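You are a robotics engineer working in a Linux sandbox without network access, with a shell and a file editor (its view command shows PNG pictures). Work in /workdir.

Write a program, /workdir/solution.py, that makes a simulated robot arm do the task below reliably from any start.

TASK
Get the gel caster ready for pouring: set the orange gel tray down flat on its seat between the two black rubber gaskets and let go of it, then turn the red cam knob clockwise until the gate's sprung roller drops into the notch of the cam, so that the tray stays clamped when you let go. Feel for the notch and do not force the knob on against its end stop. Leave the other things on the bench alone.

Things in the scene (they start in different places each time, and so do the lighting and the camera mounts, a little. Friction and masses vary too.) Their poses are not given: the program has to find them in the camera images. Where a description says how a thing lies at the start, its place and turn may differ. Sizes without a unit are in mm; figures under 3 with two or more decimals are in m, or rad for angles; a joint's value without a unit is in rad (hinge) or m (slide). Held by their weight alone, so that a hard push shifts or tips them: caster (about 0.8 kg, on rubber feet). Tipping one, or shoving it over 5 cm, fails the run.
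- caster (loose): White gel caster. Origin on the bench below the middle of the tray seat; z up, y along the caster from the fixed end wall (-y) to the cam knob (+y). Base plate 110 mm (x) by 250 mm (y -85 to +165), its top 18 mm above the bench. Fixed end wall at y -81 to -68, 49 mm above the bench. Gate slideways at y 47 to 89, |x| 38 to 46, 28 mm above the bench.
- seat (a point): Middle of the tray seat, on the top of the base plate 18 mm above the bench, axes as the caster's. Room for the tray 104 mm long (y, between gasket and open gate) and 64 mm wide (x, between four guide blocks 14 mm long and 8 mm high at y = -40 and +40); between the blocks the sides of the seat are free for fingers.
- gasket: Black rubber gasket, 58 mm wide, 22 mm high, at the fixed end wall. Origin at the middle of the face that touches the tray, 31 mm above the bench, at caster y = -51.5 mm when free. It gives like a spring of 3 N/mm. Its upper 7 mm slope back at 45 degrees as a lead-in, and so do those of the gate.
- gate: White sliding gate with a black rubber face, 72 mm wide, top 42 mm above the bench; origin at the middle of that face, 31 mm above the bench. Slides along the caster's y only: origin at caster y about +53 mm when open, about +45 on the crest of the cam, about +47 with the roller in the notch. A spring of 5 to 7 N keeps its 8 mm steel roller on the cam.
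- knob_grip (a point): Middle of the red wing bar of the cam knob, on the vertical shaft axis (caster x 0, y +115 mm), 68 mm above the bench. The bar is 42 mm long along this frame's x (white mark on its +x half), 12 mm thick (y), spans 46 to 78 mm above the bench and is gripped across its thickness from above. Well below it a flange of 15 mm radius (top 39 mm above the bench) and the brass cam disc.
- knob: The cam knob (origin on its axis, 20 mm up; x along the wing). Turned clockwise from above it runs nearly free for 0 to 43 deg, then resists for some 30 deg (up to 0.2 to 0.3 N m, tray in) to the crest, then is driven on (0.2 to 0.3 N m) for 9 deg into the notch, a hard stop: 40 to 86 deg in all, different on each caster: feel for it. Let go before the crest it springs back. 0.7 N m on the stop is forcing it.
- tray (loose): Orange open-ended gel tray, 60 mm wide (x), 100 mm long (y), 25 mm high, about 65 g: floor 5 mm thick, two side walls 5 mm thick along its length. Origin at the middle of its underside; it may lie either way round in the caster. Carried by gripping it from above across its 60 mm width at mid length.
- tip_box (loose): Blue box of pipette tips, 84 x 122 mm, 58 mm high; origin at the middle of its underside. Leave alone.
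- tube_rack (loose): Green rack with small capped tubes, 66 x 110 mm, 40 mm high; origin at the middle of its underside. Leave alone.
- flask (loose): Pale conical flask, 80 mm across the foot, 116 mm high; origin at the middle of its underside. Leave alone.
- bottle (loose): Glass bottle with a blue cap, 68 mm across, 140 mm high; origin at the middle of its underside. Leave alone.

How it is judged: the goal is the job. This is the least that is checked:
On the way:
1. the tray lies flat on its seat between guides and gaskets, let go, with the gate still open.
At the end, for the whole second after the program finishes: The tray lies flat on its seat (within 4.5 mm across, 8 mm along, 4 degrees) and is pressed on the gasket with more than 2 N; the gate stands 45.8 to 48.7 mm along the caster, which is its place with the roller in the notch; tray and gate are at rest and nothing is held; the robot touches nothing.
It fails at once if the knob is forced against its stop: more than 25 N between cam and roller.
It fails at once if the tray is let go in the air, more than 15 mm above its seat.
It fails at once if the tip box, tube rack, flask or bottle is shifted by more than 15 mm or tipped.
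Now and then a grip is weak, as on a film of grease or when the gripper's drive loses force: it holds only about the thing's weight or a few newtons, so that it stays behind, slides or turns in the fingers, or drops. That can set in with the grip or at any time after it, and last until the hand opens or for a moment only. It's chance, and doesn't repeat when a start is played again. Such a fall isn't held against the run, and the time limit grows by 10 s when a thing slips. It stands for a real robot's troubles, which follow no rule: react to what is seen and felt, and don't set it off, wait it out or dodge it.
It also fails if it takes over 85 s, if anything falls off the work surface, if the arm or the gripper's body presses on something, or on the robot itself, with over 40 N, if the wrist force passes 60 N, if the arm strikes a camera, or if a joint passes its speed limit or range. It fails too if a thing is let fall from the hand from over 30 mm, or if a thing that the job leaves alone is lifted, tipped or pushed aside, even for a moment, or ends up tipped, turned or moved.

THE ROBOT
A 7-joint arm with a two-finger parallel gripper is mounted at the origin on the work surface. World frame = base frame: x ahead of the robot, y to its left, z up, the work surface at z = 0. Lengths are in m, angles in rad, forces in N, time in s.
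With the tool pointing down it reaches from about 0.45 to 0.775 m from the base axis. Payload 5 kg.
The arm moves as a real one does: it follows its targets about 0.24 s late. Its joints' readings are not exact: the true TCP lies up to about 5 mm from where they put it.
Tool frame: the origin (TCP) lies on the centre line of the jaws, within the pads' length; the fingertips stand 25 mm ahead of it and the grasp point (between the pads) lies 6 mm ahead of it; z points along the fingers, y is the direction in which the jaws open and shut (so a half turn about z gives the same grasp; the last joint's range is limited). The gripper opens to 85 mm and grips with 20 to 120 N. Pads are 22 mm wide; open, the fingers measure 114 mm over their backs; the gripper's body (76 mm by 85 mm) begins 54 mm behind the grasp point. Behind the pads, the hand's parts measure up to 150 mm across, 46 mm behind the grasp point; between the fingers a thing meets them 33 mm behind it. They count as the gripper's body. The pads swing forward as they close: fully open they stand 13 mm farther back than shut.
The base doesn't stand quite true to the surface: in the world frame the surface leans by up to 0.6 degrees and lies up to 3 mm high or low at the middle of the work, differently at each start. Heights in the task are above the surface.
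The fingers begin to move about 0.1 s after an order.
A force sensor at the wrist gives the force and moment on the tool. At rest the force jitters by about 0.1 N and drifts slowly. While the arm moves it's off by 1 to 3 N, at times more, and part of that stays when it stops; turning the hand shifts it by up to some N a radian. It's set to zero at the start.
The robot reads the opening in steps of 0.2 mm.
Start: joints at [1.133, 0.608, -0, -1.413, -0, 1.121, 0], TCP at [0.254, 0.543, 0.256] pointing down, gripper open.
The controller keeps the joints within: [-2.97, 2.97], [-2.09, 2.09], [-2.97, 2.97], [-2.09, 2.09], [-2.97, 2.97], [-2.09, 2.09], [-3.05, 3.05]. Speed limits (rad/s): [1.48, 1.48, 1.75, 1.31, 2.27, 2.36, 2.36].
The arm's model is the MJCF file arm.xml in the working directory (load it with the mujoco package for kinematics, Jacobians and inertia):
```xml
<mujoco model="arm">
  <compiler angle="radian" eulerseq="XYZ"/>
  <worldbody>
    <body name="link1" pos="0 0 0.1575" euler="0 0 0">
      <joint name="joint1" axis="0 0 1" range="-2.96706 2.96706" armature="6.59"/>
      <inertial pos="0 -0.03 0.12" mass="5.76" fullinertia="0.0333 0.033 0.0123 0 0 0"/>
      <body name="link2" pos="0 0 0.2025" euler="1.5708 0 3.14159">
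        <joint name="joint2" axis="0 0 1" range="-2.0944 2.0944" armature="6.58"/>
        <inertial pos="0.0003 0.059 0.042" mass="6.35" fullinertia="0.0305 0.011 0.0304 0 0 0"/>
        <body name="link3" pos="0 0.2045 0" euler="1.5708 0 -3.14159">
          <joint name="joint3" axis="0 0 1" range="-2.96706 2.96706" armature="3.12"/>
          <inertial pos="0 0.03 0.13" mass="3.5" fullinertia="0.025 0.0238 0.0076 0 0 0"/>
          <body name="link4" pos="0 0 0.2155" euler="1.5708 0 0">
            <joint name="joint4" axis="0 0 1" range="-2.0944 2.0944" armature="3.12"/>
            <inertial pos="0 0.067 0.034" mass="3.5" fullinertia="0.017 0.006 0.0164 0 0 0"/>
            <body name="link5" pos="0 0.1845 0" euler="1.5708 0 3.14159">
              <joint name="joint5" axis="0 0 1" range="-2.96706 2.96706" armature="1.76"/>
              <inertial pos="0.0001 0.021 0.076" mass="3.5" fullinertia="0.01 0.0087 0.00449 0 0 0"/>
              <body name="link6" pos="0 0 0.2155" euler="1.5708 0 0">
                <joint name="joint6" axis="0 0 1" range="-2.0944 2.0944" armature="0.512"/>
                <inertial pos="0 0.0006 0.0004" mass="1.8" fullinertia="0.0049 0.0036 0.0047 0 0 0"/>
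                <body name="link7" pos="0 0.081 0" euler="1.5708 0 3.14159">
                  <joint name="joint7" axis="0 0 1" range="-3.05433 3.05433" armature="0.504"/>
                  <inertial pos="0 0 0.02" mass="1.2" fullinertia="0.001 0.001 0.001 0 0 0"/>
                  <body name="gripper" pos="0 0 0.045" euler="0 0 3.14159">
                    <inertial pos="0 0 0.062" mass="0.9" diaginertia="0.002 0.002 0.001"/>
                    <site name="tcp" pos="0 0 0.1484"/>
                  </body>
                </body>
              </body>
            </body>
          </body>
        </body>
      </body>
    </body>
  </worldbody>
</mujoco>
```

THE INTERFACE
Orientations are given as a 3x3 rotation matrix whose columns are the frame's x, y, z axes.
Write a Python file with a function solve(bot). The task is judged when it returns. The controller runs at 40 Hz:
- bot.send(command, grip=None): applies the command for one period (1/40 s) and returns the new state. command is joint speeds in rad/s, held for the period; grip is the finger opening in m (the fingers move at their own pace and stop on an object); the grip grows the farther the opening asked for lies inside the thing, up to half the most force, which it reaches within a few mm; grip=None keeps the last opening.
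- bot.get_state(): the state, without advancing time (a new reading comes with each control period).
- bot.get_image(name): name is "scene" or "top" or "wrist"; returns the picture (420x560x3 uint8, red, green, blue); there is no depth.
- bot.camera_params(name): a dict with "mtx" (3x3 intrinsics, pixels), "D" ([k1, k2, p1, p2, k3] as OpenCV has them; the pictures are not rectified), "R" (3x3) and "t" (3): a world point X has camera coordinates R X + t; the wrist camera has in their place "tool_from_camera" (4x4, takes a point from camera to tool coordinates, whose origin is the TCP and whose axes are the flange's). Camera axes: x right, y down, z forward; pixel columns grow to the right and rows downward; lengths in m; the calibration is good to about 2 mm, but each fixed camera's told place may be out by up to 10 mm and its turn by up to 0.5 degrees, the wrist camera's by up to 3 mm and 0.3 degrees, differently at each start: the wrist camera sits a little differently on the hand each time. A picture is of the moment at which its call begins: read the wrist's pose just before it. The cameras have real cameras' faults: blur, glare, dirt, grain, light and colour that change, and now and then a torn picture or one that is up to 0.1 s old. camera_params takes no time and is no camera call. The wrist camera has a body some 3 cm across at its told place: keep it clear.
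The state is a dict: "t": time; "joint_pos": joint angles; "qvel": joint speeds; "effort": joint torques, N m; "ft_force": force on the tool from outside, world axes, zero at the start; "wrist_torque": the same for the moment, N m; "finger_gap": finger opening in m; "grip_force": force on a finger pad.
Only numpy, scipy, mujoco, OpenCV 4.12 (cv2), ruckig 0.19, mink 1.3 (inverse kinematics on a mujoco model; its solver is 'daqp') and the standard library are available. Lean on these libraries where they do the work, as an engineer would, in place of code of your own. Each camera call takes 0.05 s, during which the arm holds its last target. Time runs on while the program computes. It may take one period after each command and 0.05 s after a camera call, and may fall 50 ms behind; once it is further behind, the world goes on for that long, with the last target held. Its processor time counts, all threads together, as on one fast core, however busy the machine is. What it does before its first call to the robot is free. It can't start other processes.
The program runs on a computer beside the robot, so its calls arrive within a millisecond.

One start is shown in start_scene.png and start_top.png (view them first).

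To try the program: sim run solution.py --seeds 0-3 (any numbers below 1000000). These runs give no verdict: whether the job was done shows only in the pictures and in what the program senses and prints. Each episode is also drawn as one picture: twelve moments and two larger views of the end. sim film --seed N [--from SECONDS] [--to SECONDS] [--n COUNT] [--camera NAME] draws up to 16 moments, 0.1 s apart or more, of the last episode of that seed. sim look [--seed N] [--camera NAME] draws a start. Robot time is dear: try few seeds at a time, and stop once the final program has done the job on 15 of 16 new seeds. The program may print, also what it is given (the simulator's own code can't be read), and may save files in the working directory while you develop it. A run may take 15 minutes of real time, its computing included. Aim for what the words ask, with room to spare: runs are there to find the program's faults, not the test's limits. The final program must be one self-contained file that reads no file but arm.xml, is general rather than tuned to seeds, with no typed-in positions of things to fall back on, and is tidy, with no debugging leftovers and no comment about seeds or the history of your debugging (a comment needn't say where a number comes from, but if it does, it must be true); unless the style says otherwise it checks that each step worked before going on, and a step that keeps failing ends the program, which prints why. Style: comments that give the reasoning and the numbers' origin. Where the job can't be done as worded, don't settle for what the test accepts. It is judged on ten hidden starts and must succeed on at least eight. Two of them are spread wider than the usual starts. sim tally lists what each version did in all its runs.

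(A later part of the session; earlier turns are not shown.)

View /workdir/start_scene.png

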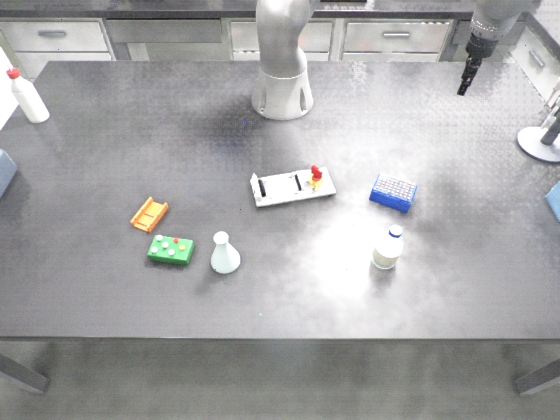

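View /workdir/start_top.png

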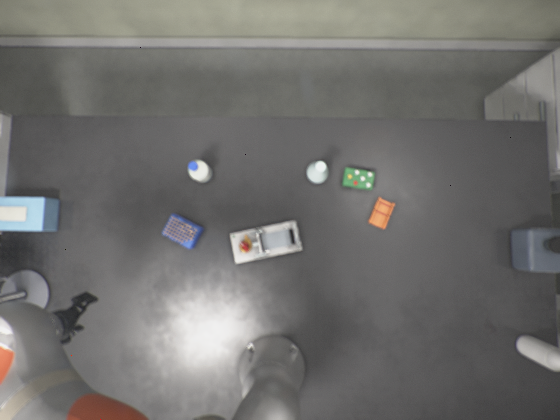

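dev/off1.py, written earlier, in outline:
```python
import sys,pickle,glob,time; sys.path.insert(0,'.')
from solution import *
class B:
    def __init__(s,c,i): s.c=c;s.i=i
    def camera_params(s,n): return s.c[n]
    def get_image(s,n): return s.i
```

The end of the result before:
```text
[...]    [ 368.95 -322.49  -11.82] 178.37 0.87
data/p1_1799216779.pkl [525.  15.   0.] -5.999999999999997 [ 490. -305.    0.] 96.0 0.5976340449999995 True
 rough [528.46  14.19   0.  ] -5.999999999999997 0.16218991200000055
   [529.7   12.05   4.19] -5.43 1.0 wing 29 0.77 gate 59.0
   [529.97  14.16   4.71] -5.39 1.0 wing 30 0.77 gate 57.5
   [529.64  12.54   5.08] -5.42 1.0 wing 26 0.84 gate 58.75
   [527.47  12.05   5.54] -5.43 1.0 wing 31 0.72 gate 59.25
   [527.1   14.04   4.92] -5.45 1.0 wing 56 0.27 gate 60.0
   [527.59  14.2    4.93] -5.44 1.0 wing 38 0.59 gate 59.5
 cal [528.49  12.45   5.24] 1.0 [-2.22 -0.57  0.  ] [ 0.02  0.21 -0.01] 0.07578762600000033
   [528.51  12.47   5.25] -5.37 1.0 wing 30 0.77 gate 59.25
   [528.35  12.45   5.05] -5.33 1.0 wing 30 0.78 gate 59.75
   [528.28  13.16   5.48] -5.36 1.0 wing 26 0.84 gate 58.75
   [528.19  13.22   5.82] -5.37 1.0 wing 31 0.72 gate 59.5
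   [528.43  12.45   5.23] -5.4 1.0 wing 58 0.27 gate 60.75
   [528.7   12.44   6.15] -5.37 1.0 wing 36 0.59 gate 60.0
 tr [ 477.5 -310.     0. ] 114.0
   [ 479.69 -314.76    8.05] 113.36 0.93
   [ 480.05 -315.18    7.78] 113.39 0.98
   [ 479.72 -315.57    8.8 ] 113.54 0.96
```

```bash
cd /workdir; cat > dev/tail.py <<'E'


import pickle, time, os
_solve = solve
class Rec:
    def __init__(s, b): s.b=b; s.log=[]; s.last=b.get_state()
    def __getattr__(s, n): return getattr(s.b, n)
    def send(s, c, grip=None):
        s.last=st=s.b.send(c, grip=grip); s.log.append((np.array(c), grip, st)); return st
SHOTS=[]
_init=Shot.__init__
def _i(s, bot, name, *a):
    _init(s, bot, name, *a); SHOTS.append((bot.last['t'], name, s))
Shot.__init__=_i
def solve(bot):
    r=Rec(bot); tag=f"{time.time()%100000:.2f}"; print('log', tag)
    try: _solve(r)
    finally:
        pickle.dump(dict(log=r.log, shots=[(t,n,{**s.__dict__,'rgb':s.rgb.astype(np.uint8)}) for t,n,s in SHOTS]), open(f'data/r_{tag}.pkl','wb'))
E
cat > dev/go.sh <<'E'
cd /workdir; cat solution.py dev/tail.py $2 > dev/try.py; sim run dev/try.py --seeds $1
E
sh dev/go.sh 1
```

View /workdir/m.png

```text
seed 1: ran (42.07 s, 0.32 s of it while the program computed)
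  peaks (forces smoothed over 0.04 s; joint_speed as a share of its limit): {'wrist_N': 13.01, 'joint_speed': 0.71}
  printed:
    log 17182.20
      6.4 s  caster at [ 6.045e-01  7.970e-02 -3.000e-04], outline 100%
     11.9 s  tray at [ 0.5443 -0.3815  0.0039], tilt 0.2 deg, outline 100%
     15.5 s  in hand: off by [ 0.2  0.6 -0.5] mm, 0.0 deg, outline 100%
     21.0 s  in hand: off by [ 0.3  0.5 -0.7] mm, 0.0 deg, outline 100%
     24.8 s  felt support 3.3 mm above the seat
     26.6 s  tray off its seat by [ 0.  -1.   2.8] mm, tilt 0.1 deg, outline 100%
     26.6 s  wing at 33 deg, likeness 0.85
     37.0 s  crest at 61 deg (0.23 N m), notch at 70 deg (-0.22 N m before it)
     40.6 s  tray off its seat by [ 0.5 -4.2  1.4] mm, tilt 0.3 deg, outline 100%
     40.6 s  gate closed by 6.0 mm
     40.6 s  the tray is clamped
seed 1 drawn, picture: /workdir/pics/film_6_1.png
1 run
```

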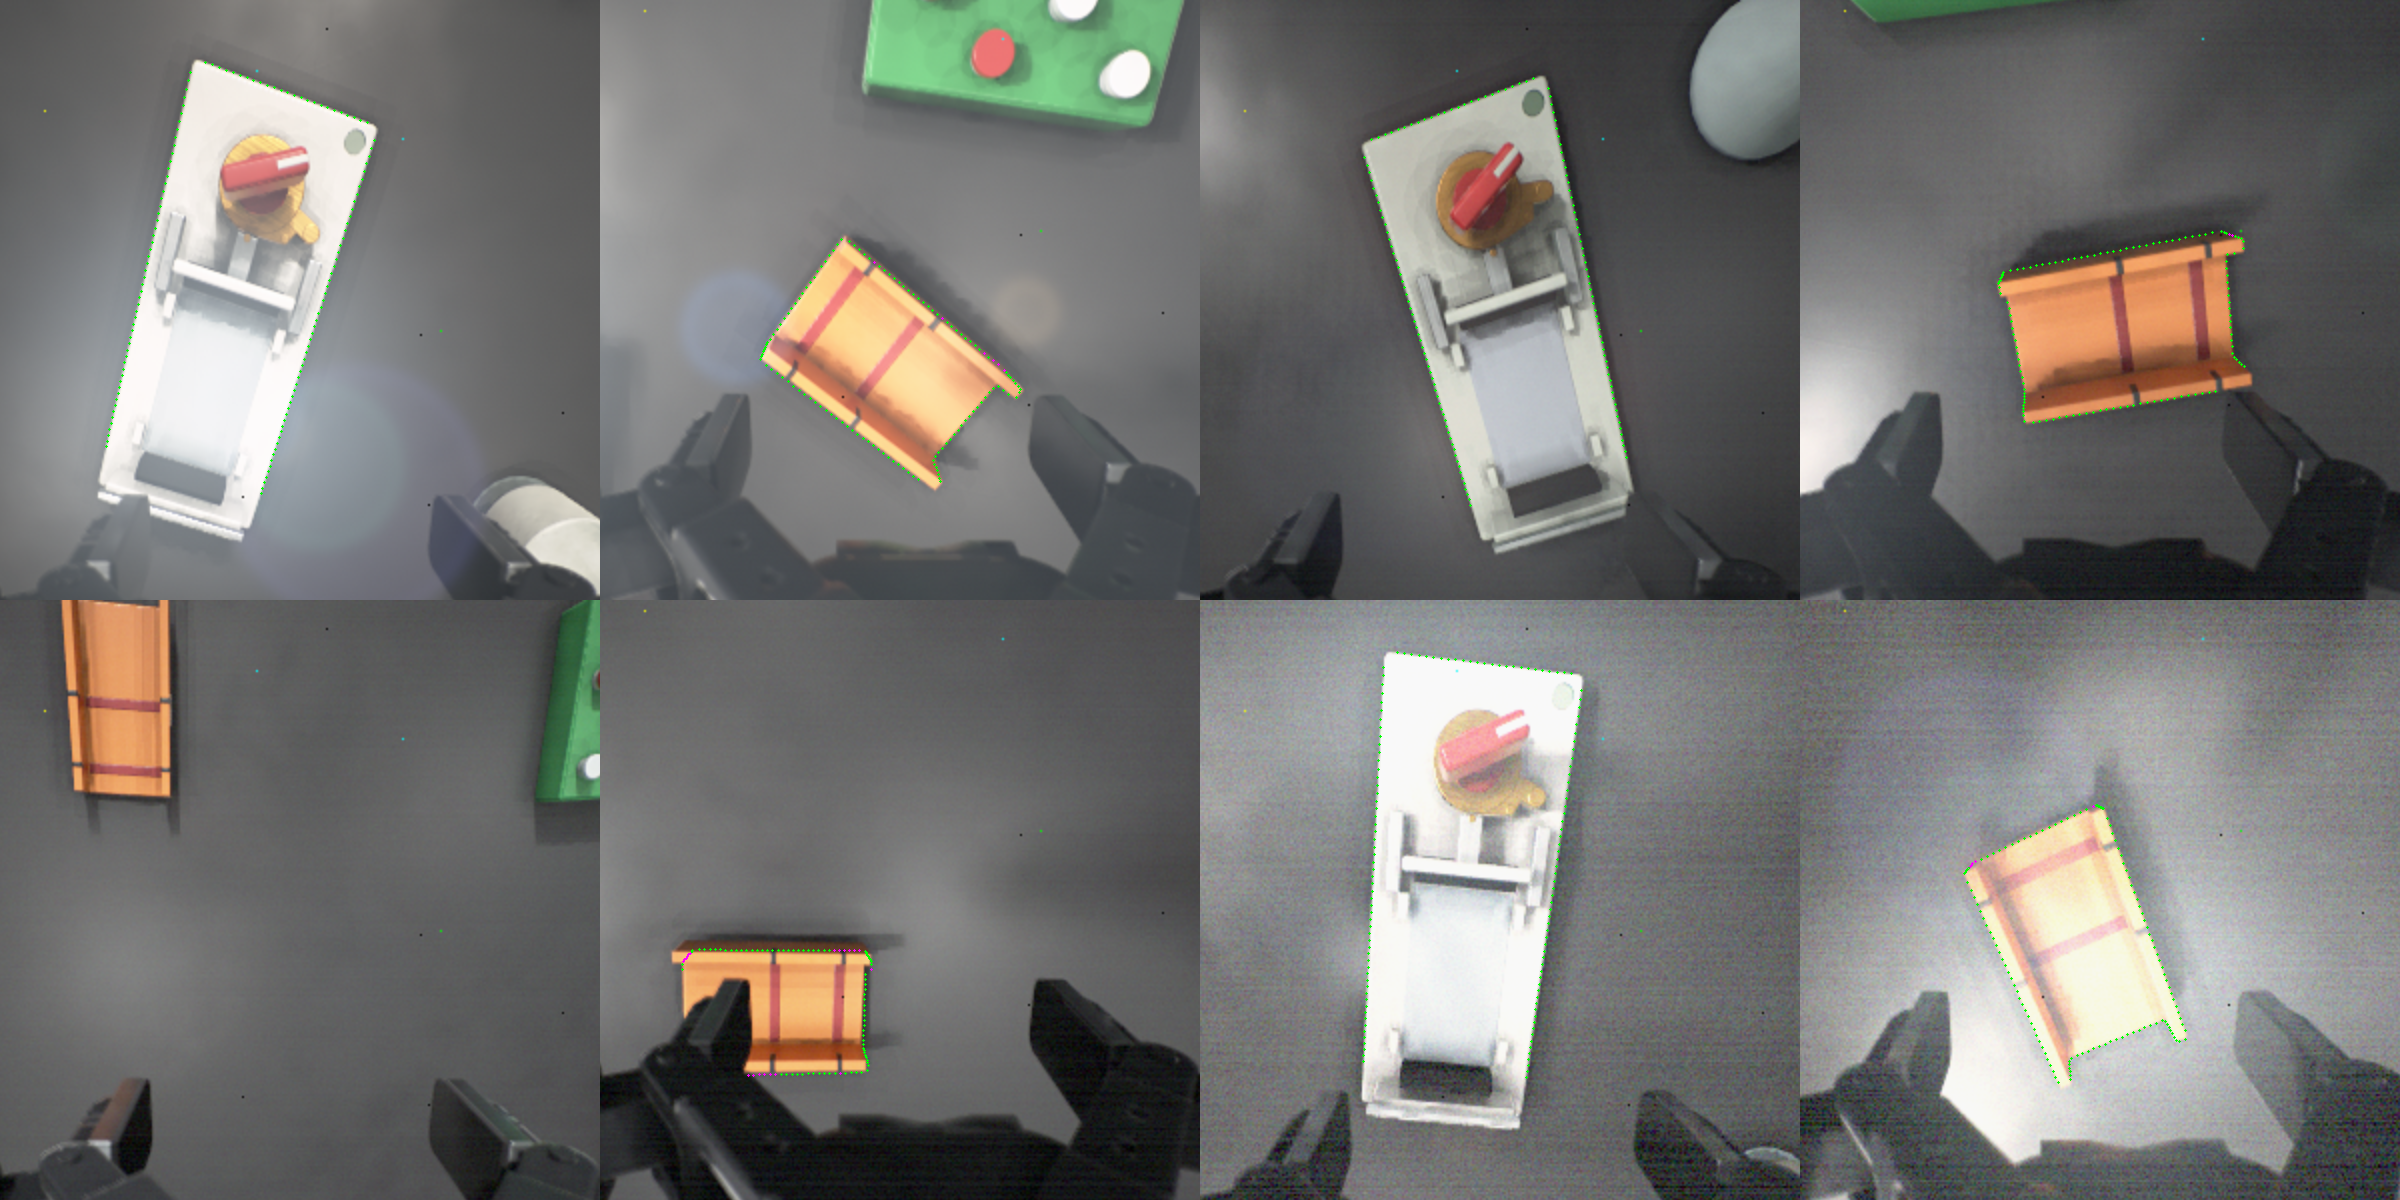

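```bash
cd /workdir; cat > dev/view.py <<'E'
import sys,pickle,cv2,numpy as np
def plot(t,Y,names,w=1600,h=260):
    im=np.full((h,w,3),255,np.uint8); Y=np.array(Y); lo,hi=Y.min(),Y.max()+1e-9
    X=(t-t[0])/(t[-1]-t[0])*(w-1); f=lambda y:(h-10-(y-lo)/(hi-lo)*(h-20))
    for s in np.arange(np.ceil(t[0]),t[-1],1 if t[-1]-t[0]<30 else 5):
        x=int((s-t[0])/(t[-1]-t[0])*w); cv2.line(im,(x,0),(x,h),(225,)*3); cv2.putText(im,f'{s:.0f}',(x,h-2),0,.4,(0,0,0))
    cv2.line(im,(0,int(f(0))),(w,int(f(0))),(180,)*3)
    for y,c in zip(Y,[(0,0,220),(0,150,0),(220,0,0),(0,0,0)]): cv2.polylines(im,[np.c_[X,f(y)].astype(np.int32)],False,c)
    cv2.putText(im,f'{names} [{lo:.3f},{hi:.3f}]',(5,15),0,.5,(0,0,0)); return im
def load(tag): return pickle.load(open(f'data/r_{tag}.pkl','rb'))
if __name__=='__main__':
    L=load(sys.argv[1]); S=[l[2] for l in L['log']]
    if len(sys.argv)>2: S=[s for s in S if float(sys.argv[2])<s['t']<float(sys.argv[3])]
    g=lambda k:np.array([s[k] for s in S]); t=g('t')
    cv2.imwrite('p.png',np.vstack([plot(t,g('ft_force').T,'F'),plot(t,[g('wrist_torque')[:,2]],'Tz'),plot(t,[g('finger_gap')*1e3,g('grip_force')],'gap,gf'),plot(t,[np.degrees(g('joint_pos')[:,6])],'q7')]))
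    I=[]
    for t,n,s in L['shots']:
        im=s['rgb'][...,::-1].copy(); cv2.putText(im,f'{t:.1f}',(5,20),0,.7,(0,255,0)); I.append(im)
    I+=[I[0]*0]*(-len(I)%4); cv2.imwrite('m.png',np.vstack([np.hstack(I[i:i+4]) for i in range(0,len(I),4)]))
E
python3 dev/view.py 17182.20 12 43
```

View /workdir/p.png

View /workdir/m.png

View /workdir/pics/film_6_1.png

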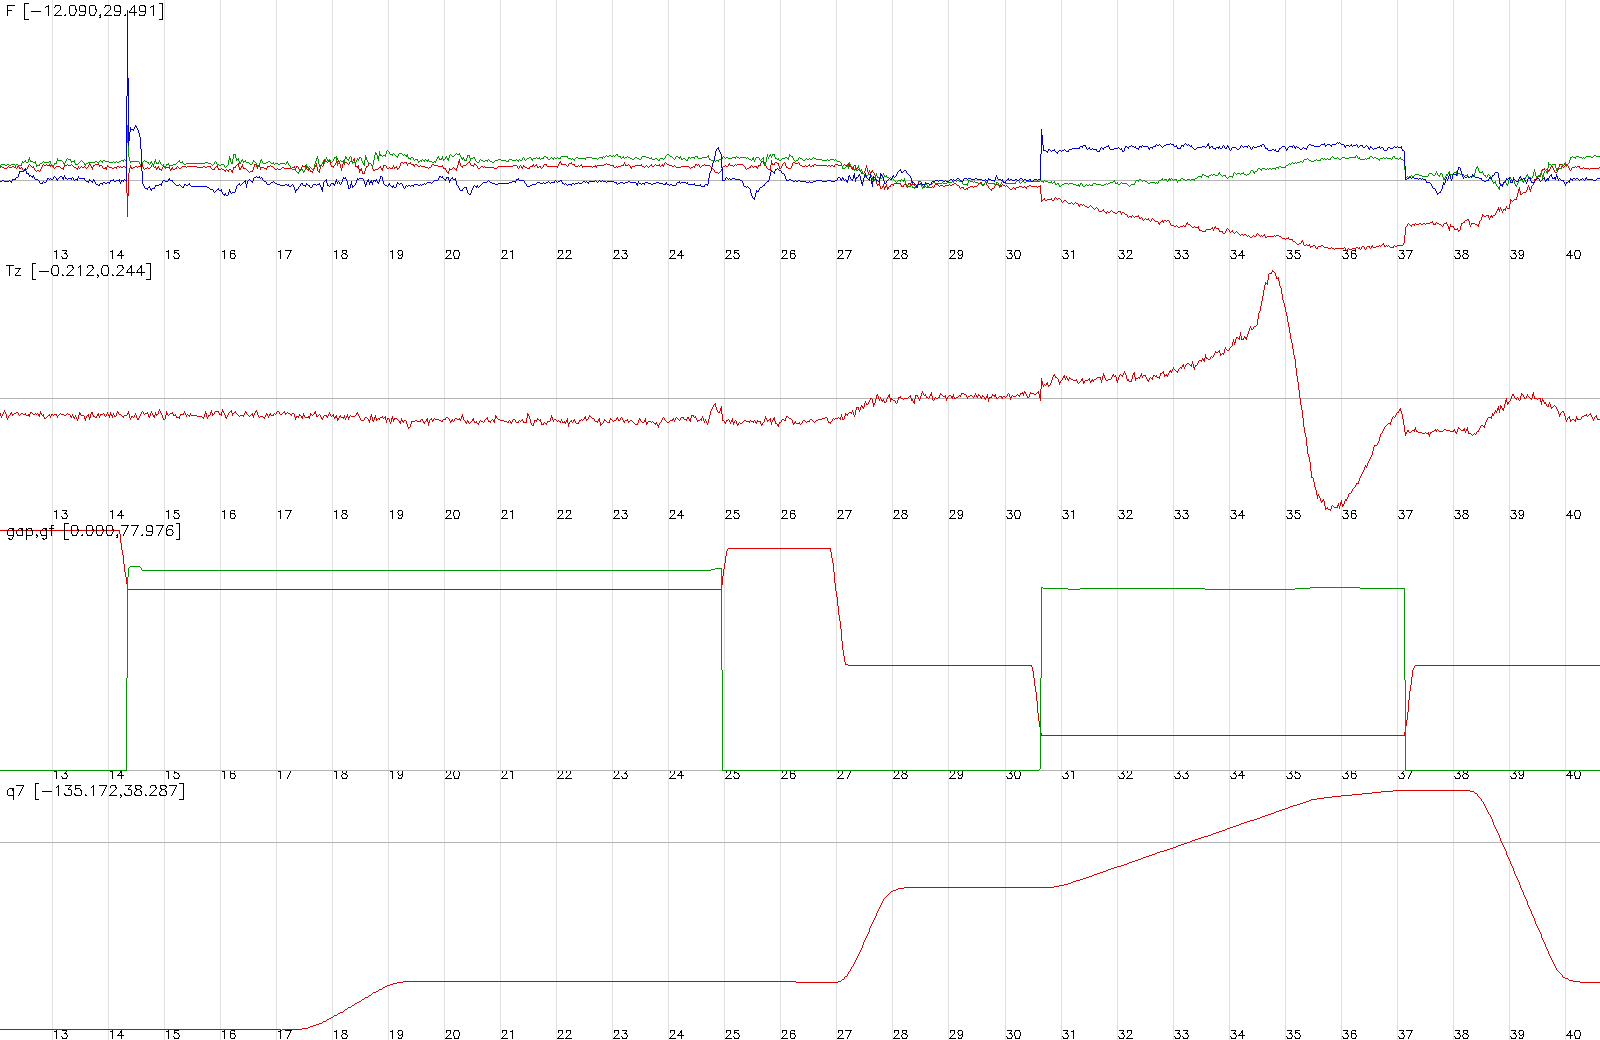

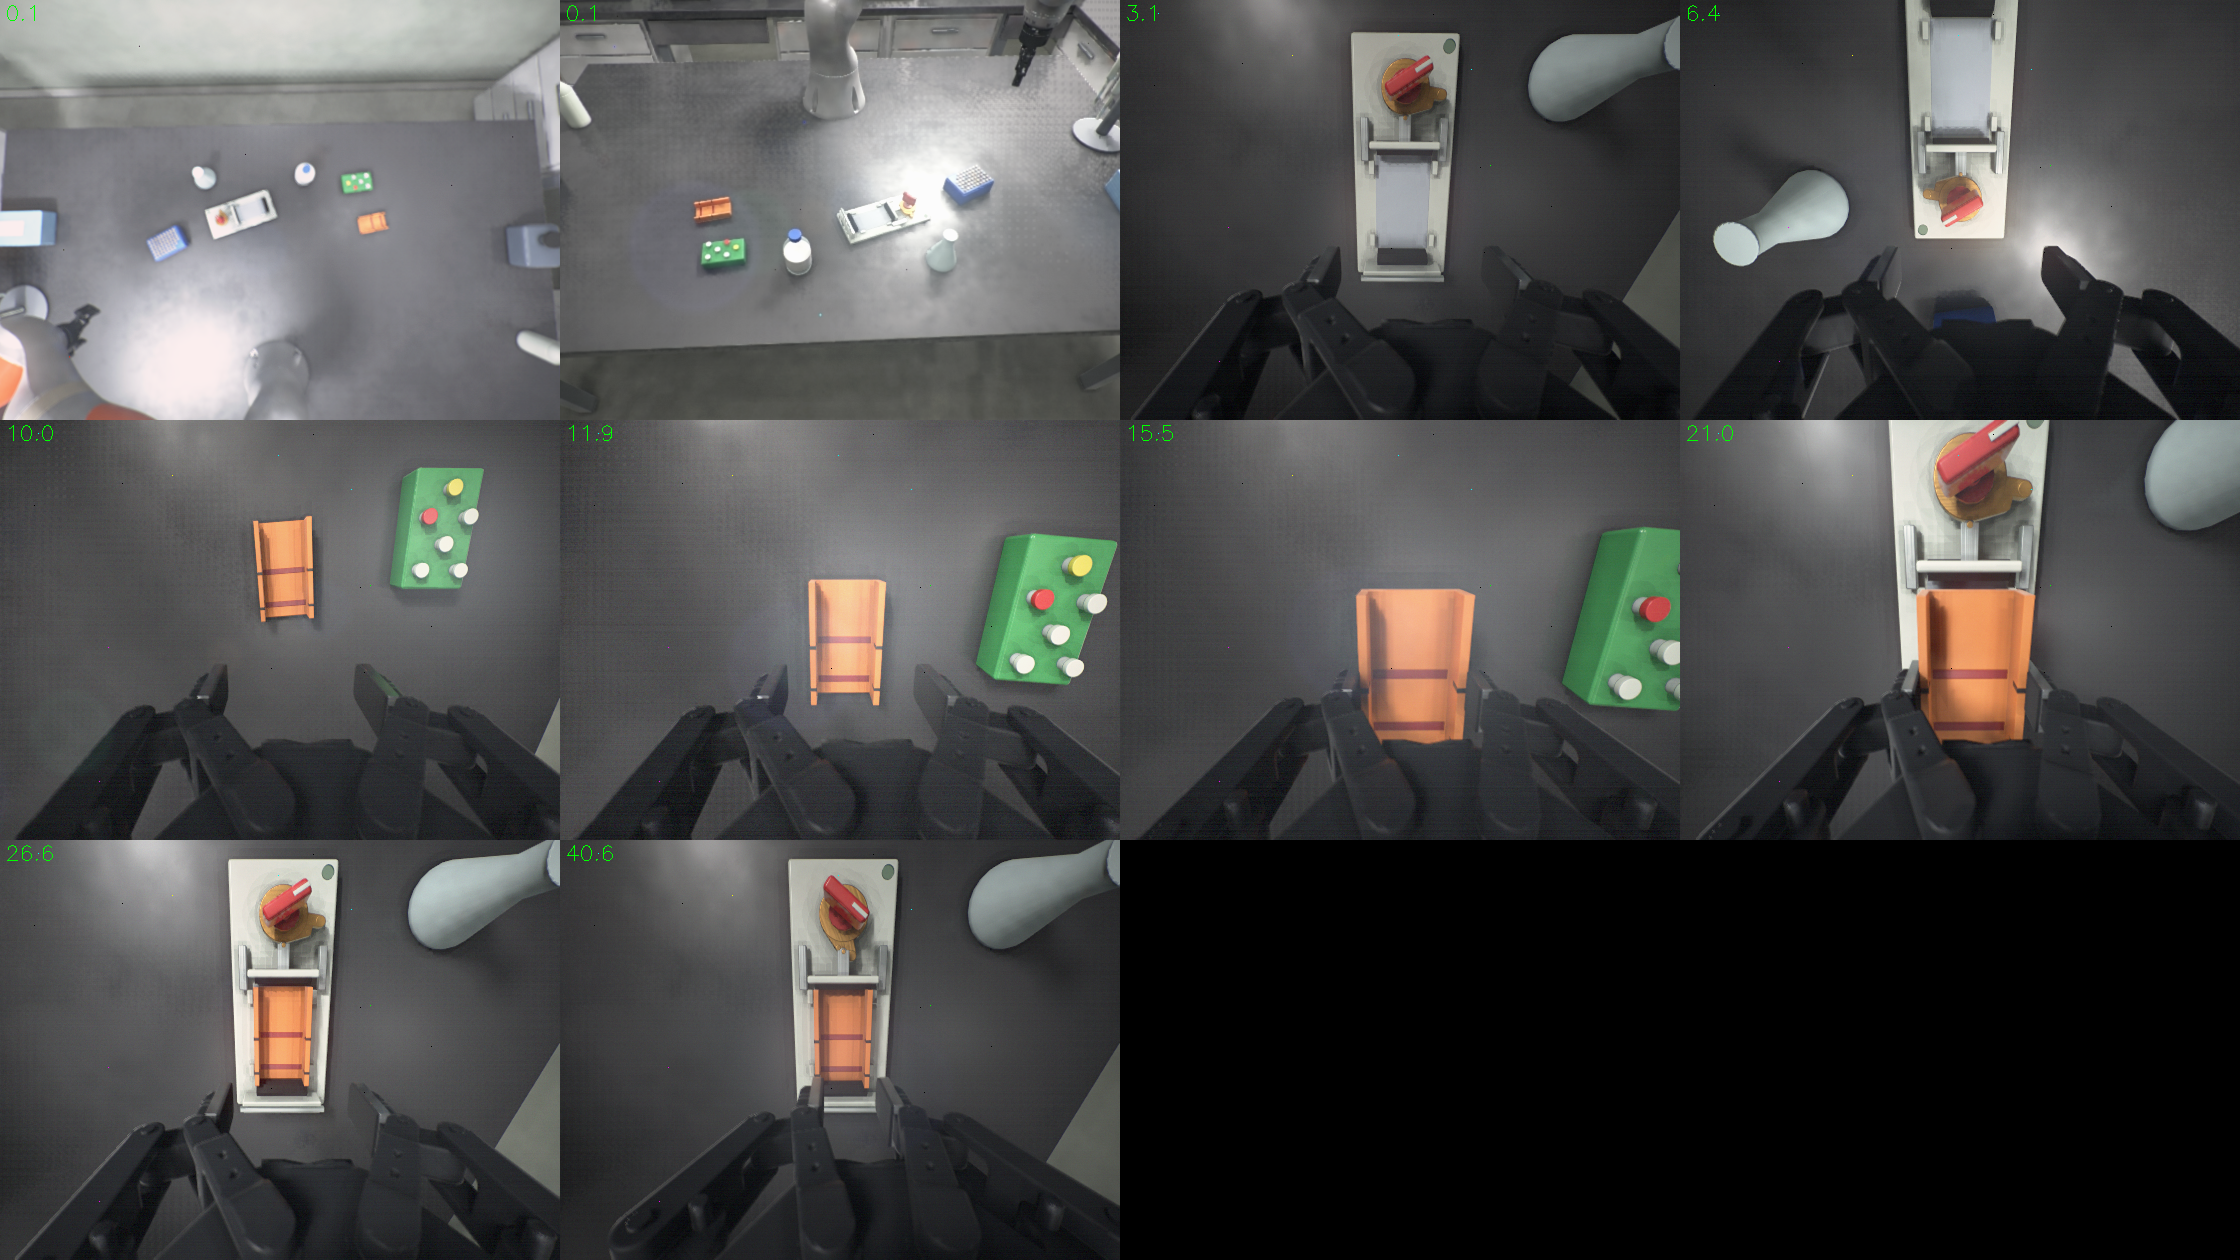

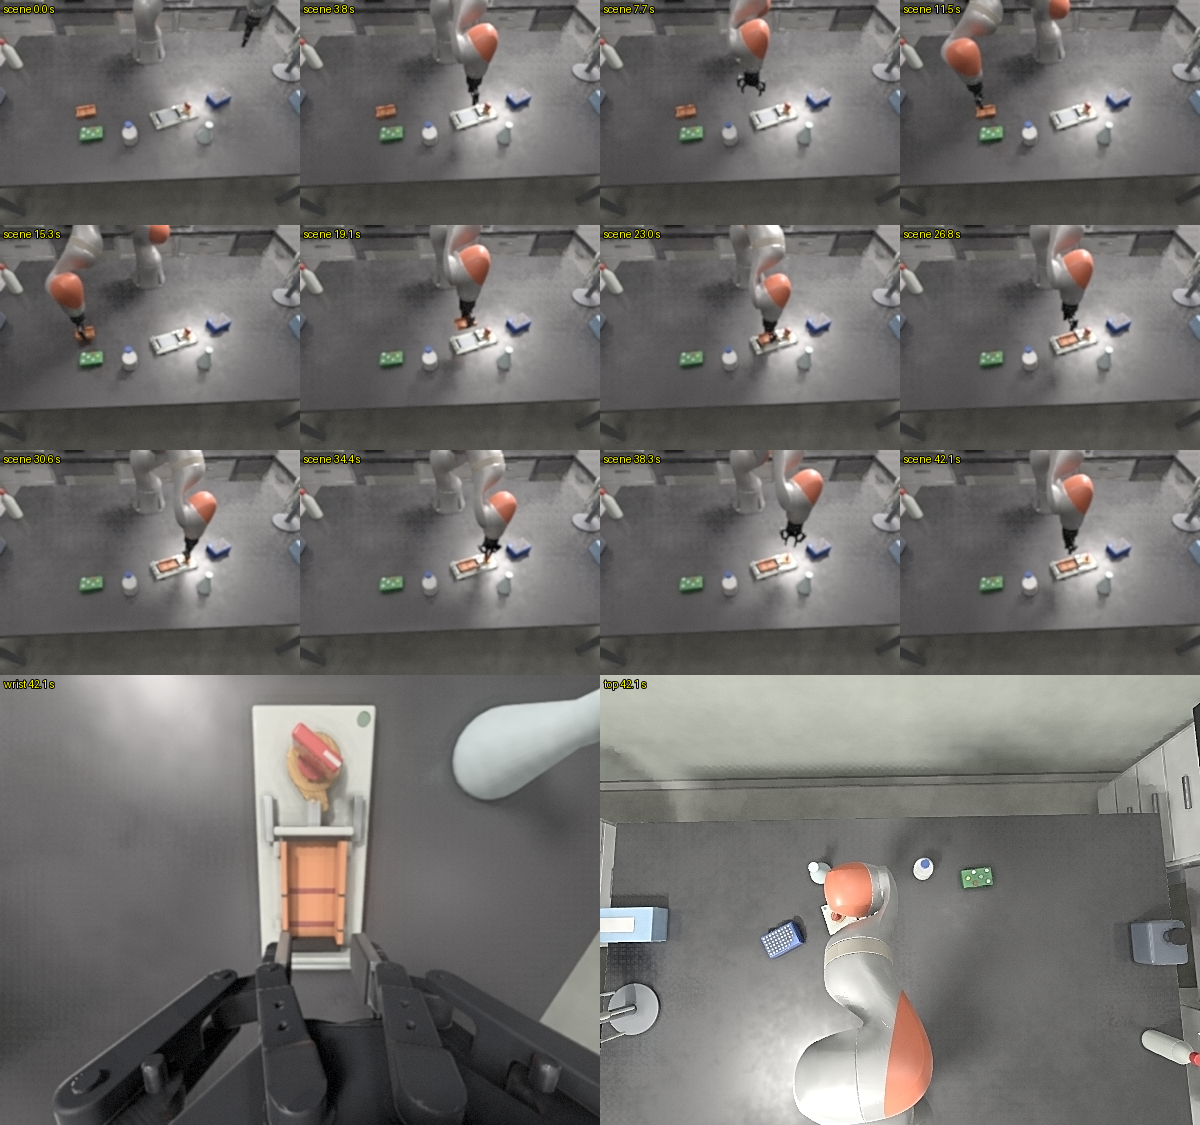

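```bash
cd /workdir; cat > dev/off2.py <<'E'
import sys; sys.path[:0]=['.','dev']
from off1 import *
from view import load
def shots(tag):
    R=[]
    for t,n,d in load(tag)['shots']:
        s=Shot.__new__(Shot); s.__dict__.update(d); s.rgb=s.rgb.astype(np.float32); s.t=t; s.name=n; R.append(s)
    return R
if __name__=='__main__':
    S=shots('17182.20')
    C,_=fit_outline(CASTER,upright(.6045,.0797,0,17.5*DEG),ON_BENCH,[S[2]])
    for i in (2,8,9):
        D,_=fit_outline(CASTER,C,ON_BENCH,[S[i]]); w,l=wing_frame(S[i],D); print(D[:3,3]/MM,heading(D)/DEG,heading(np.linalg.inv(D)@w)/DEG,l,gate_edge(S[i],D))
    T=upright(.5443,-.3815,0,10*DEG)
    grid=Grid((.35,.85),(-.55,.3),4*MM); flat = grid.flatten(S[0], brightness, 20 * MM)
    sharp = np.abs(cv2.GaussianBlur(flat, (0, 0), 1) - cv2.GaussianBlur(flat, (0, 0), 2.5)); print(np.median(sharp), way_is_clear(S[0],C,T))
    ex=grid.inside(C, (-0.085, 0.085), (-0.12, 0.2))|grid.inside(T, (-0.06, 0.06), (-0.08, 0.08))
    run=C[:2,3]-T[:2,3]; sw=grid.inside(upright(*T[:2,3], 0, np.arctan2(run[1], run[0])),(0, np.linalg.norm(run)), (-0.08, 0.08))
    im=np.dstack([ex*120,sw*80,(sharp>5)*255]).astype(np.uint8)
    cv2.imwrite('m.png',cv2.resize(np.hstack([im,np.dstack([flat]*3).astype(np.uint8)]),None,fx=4,fy=4))
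E
python3 dev/off2.py
```

View /workdir/m.png

```text
[604.43  79.76  -0.7 ] 17.549090366949585 32.0 0.8609786 0.059750000000000004
[604.47  79.67  -0.39] 17.561185140668982 33.0 0.85307956 0.059000000000000004
[604.53  79.63  -0.69] 17.553554877722604 -35.000000000000036 0.87206644 0.054
0.29103088 False
```

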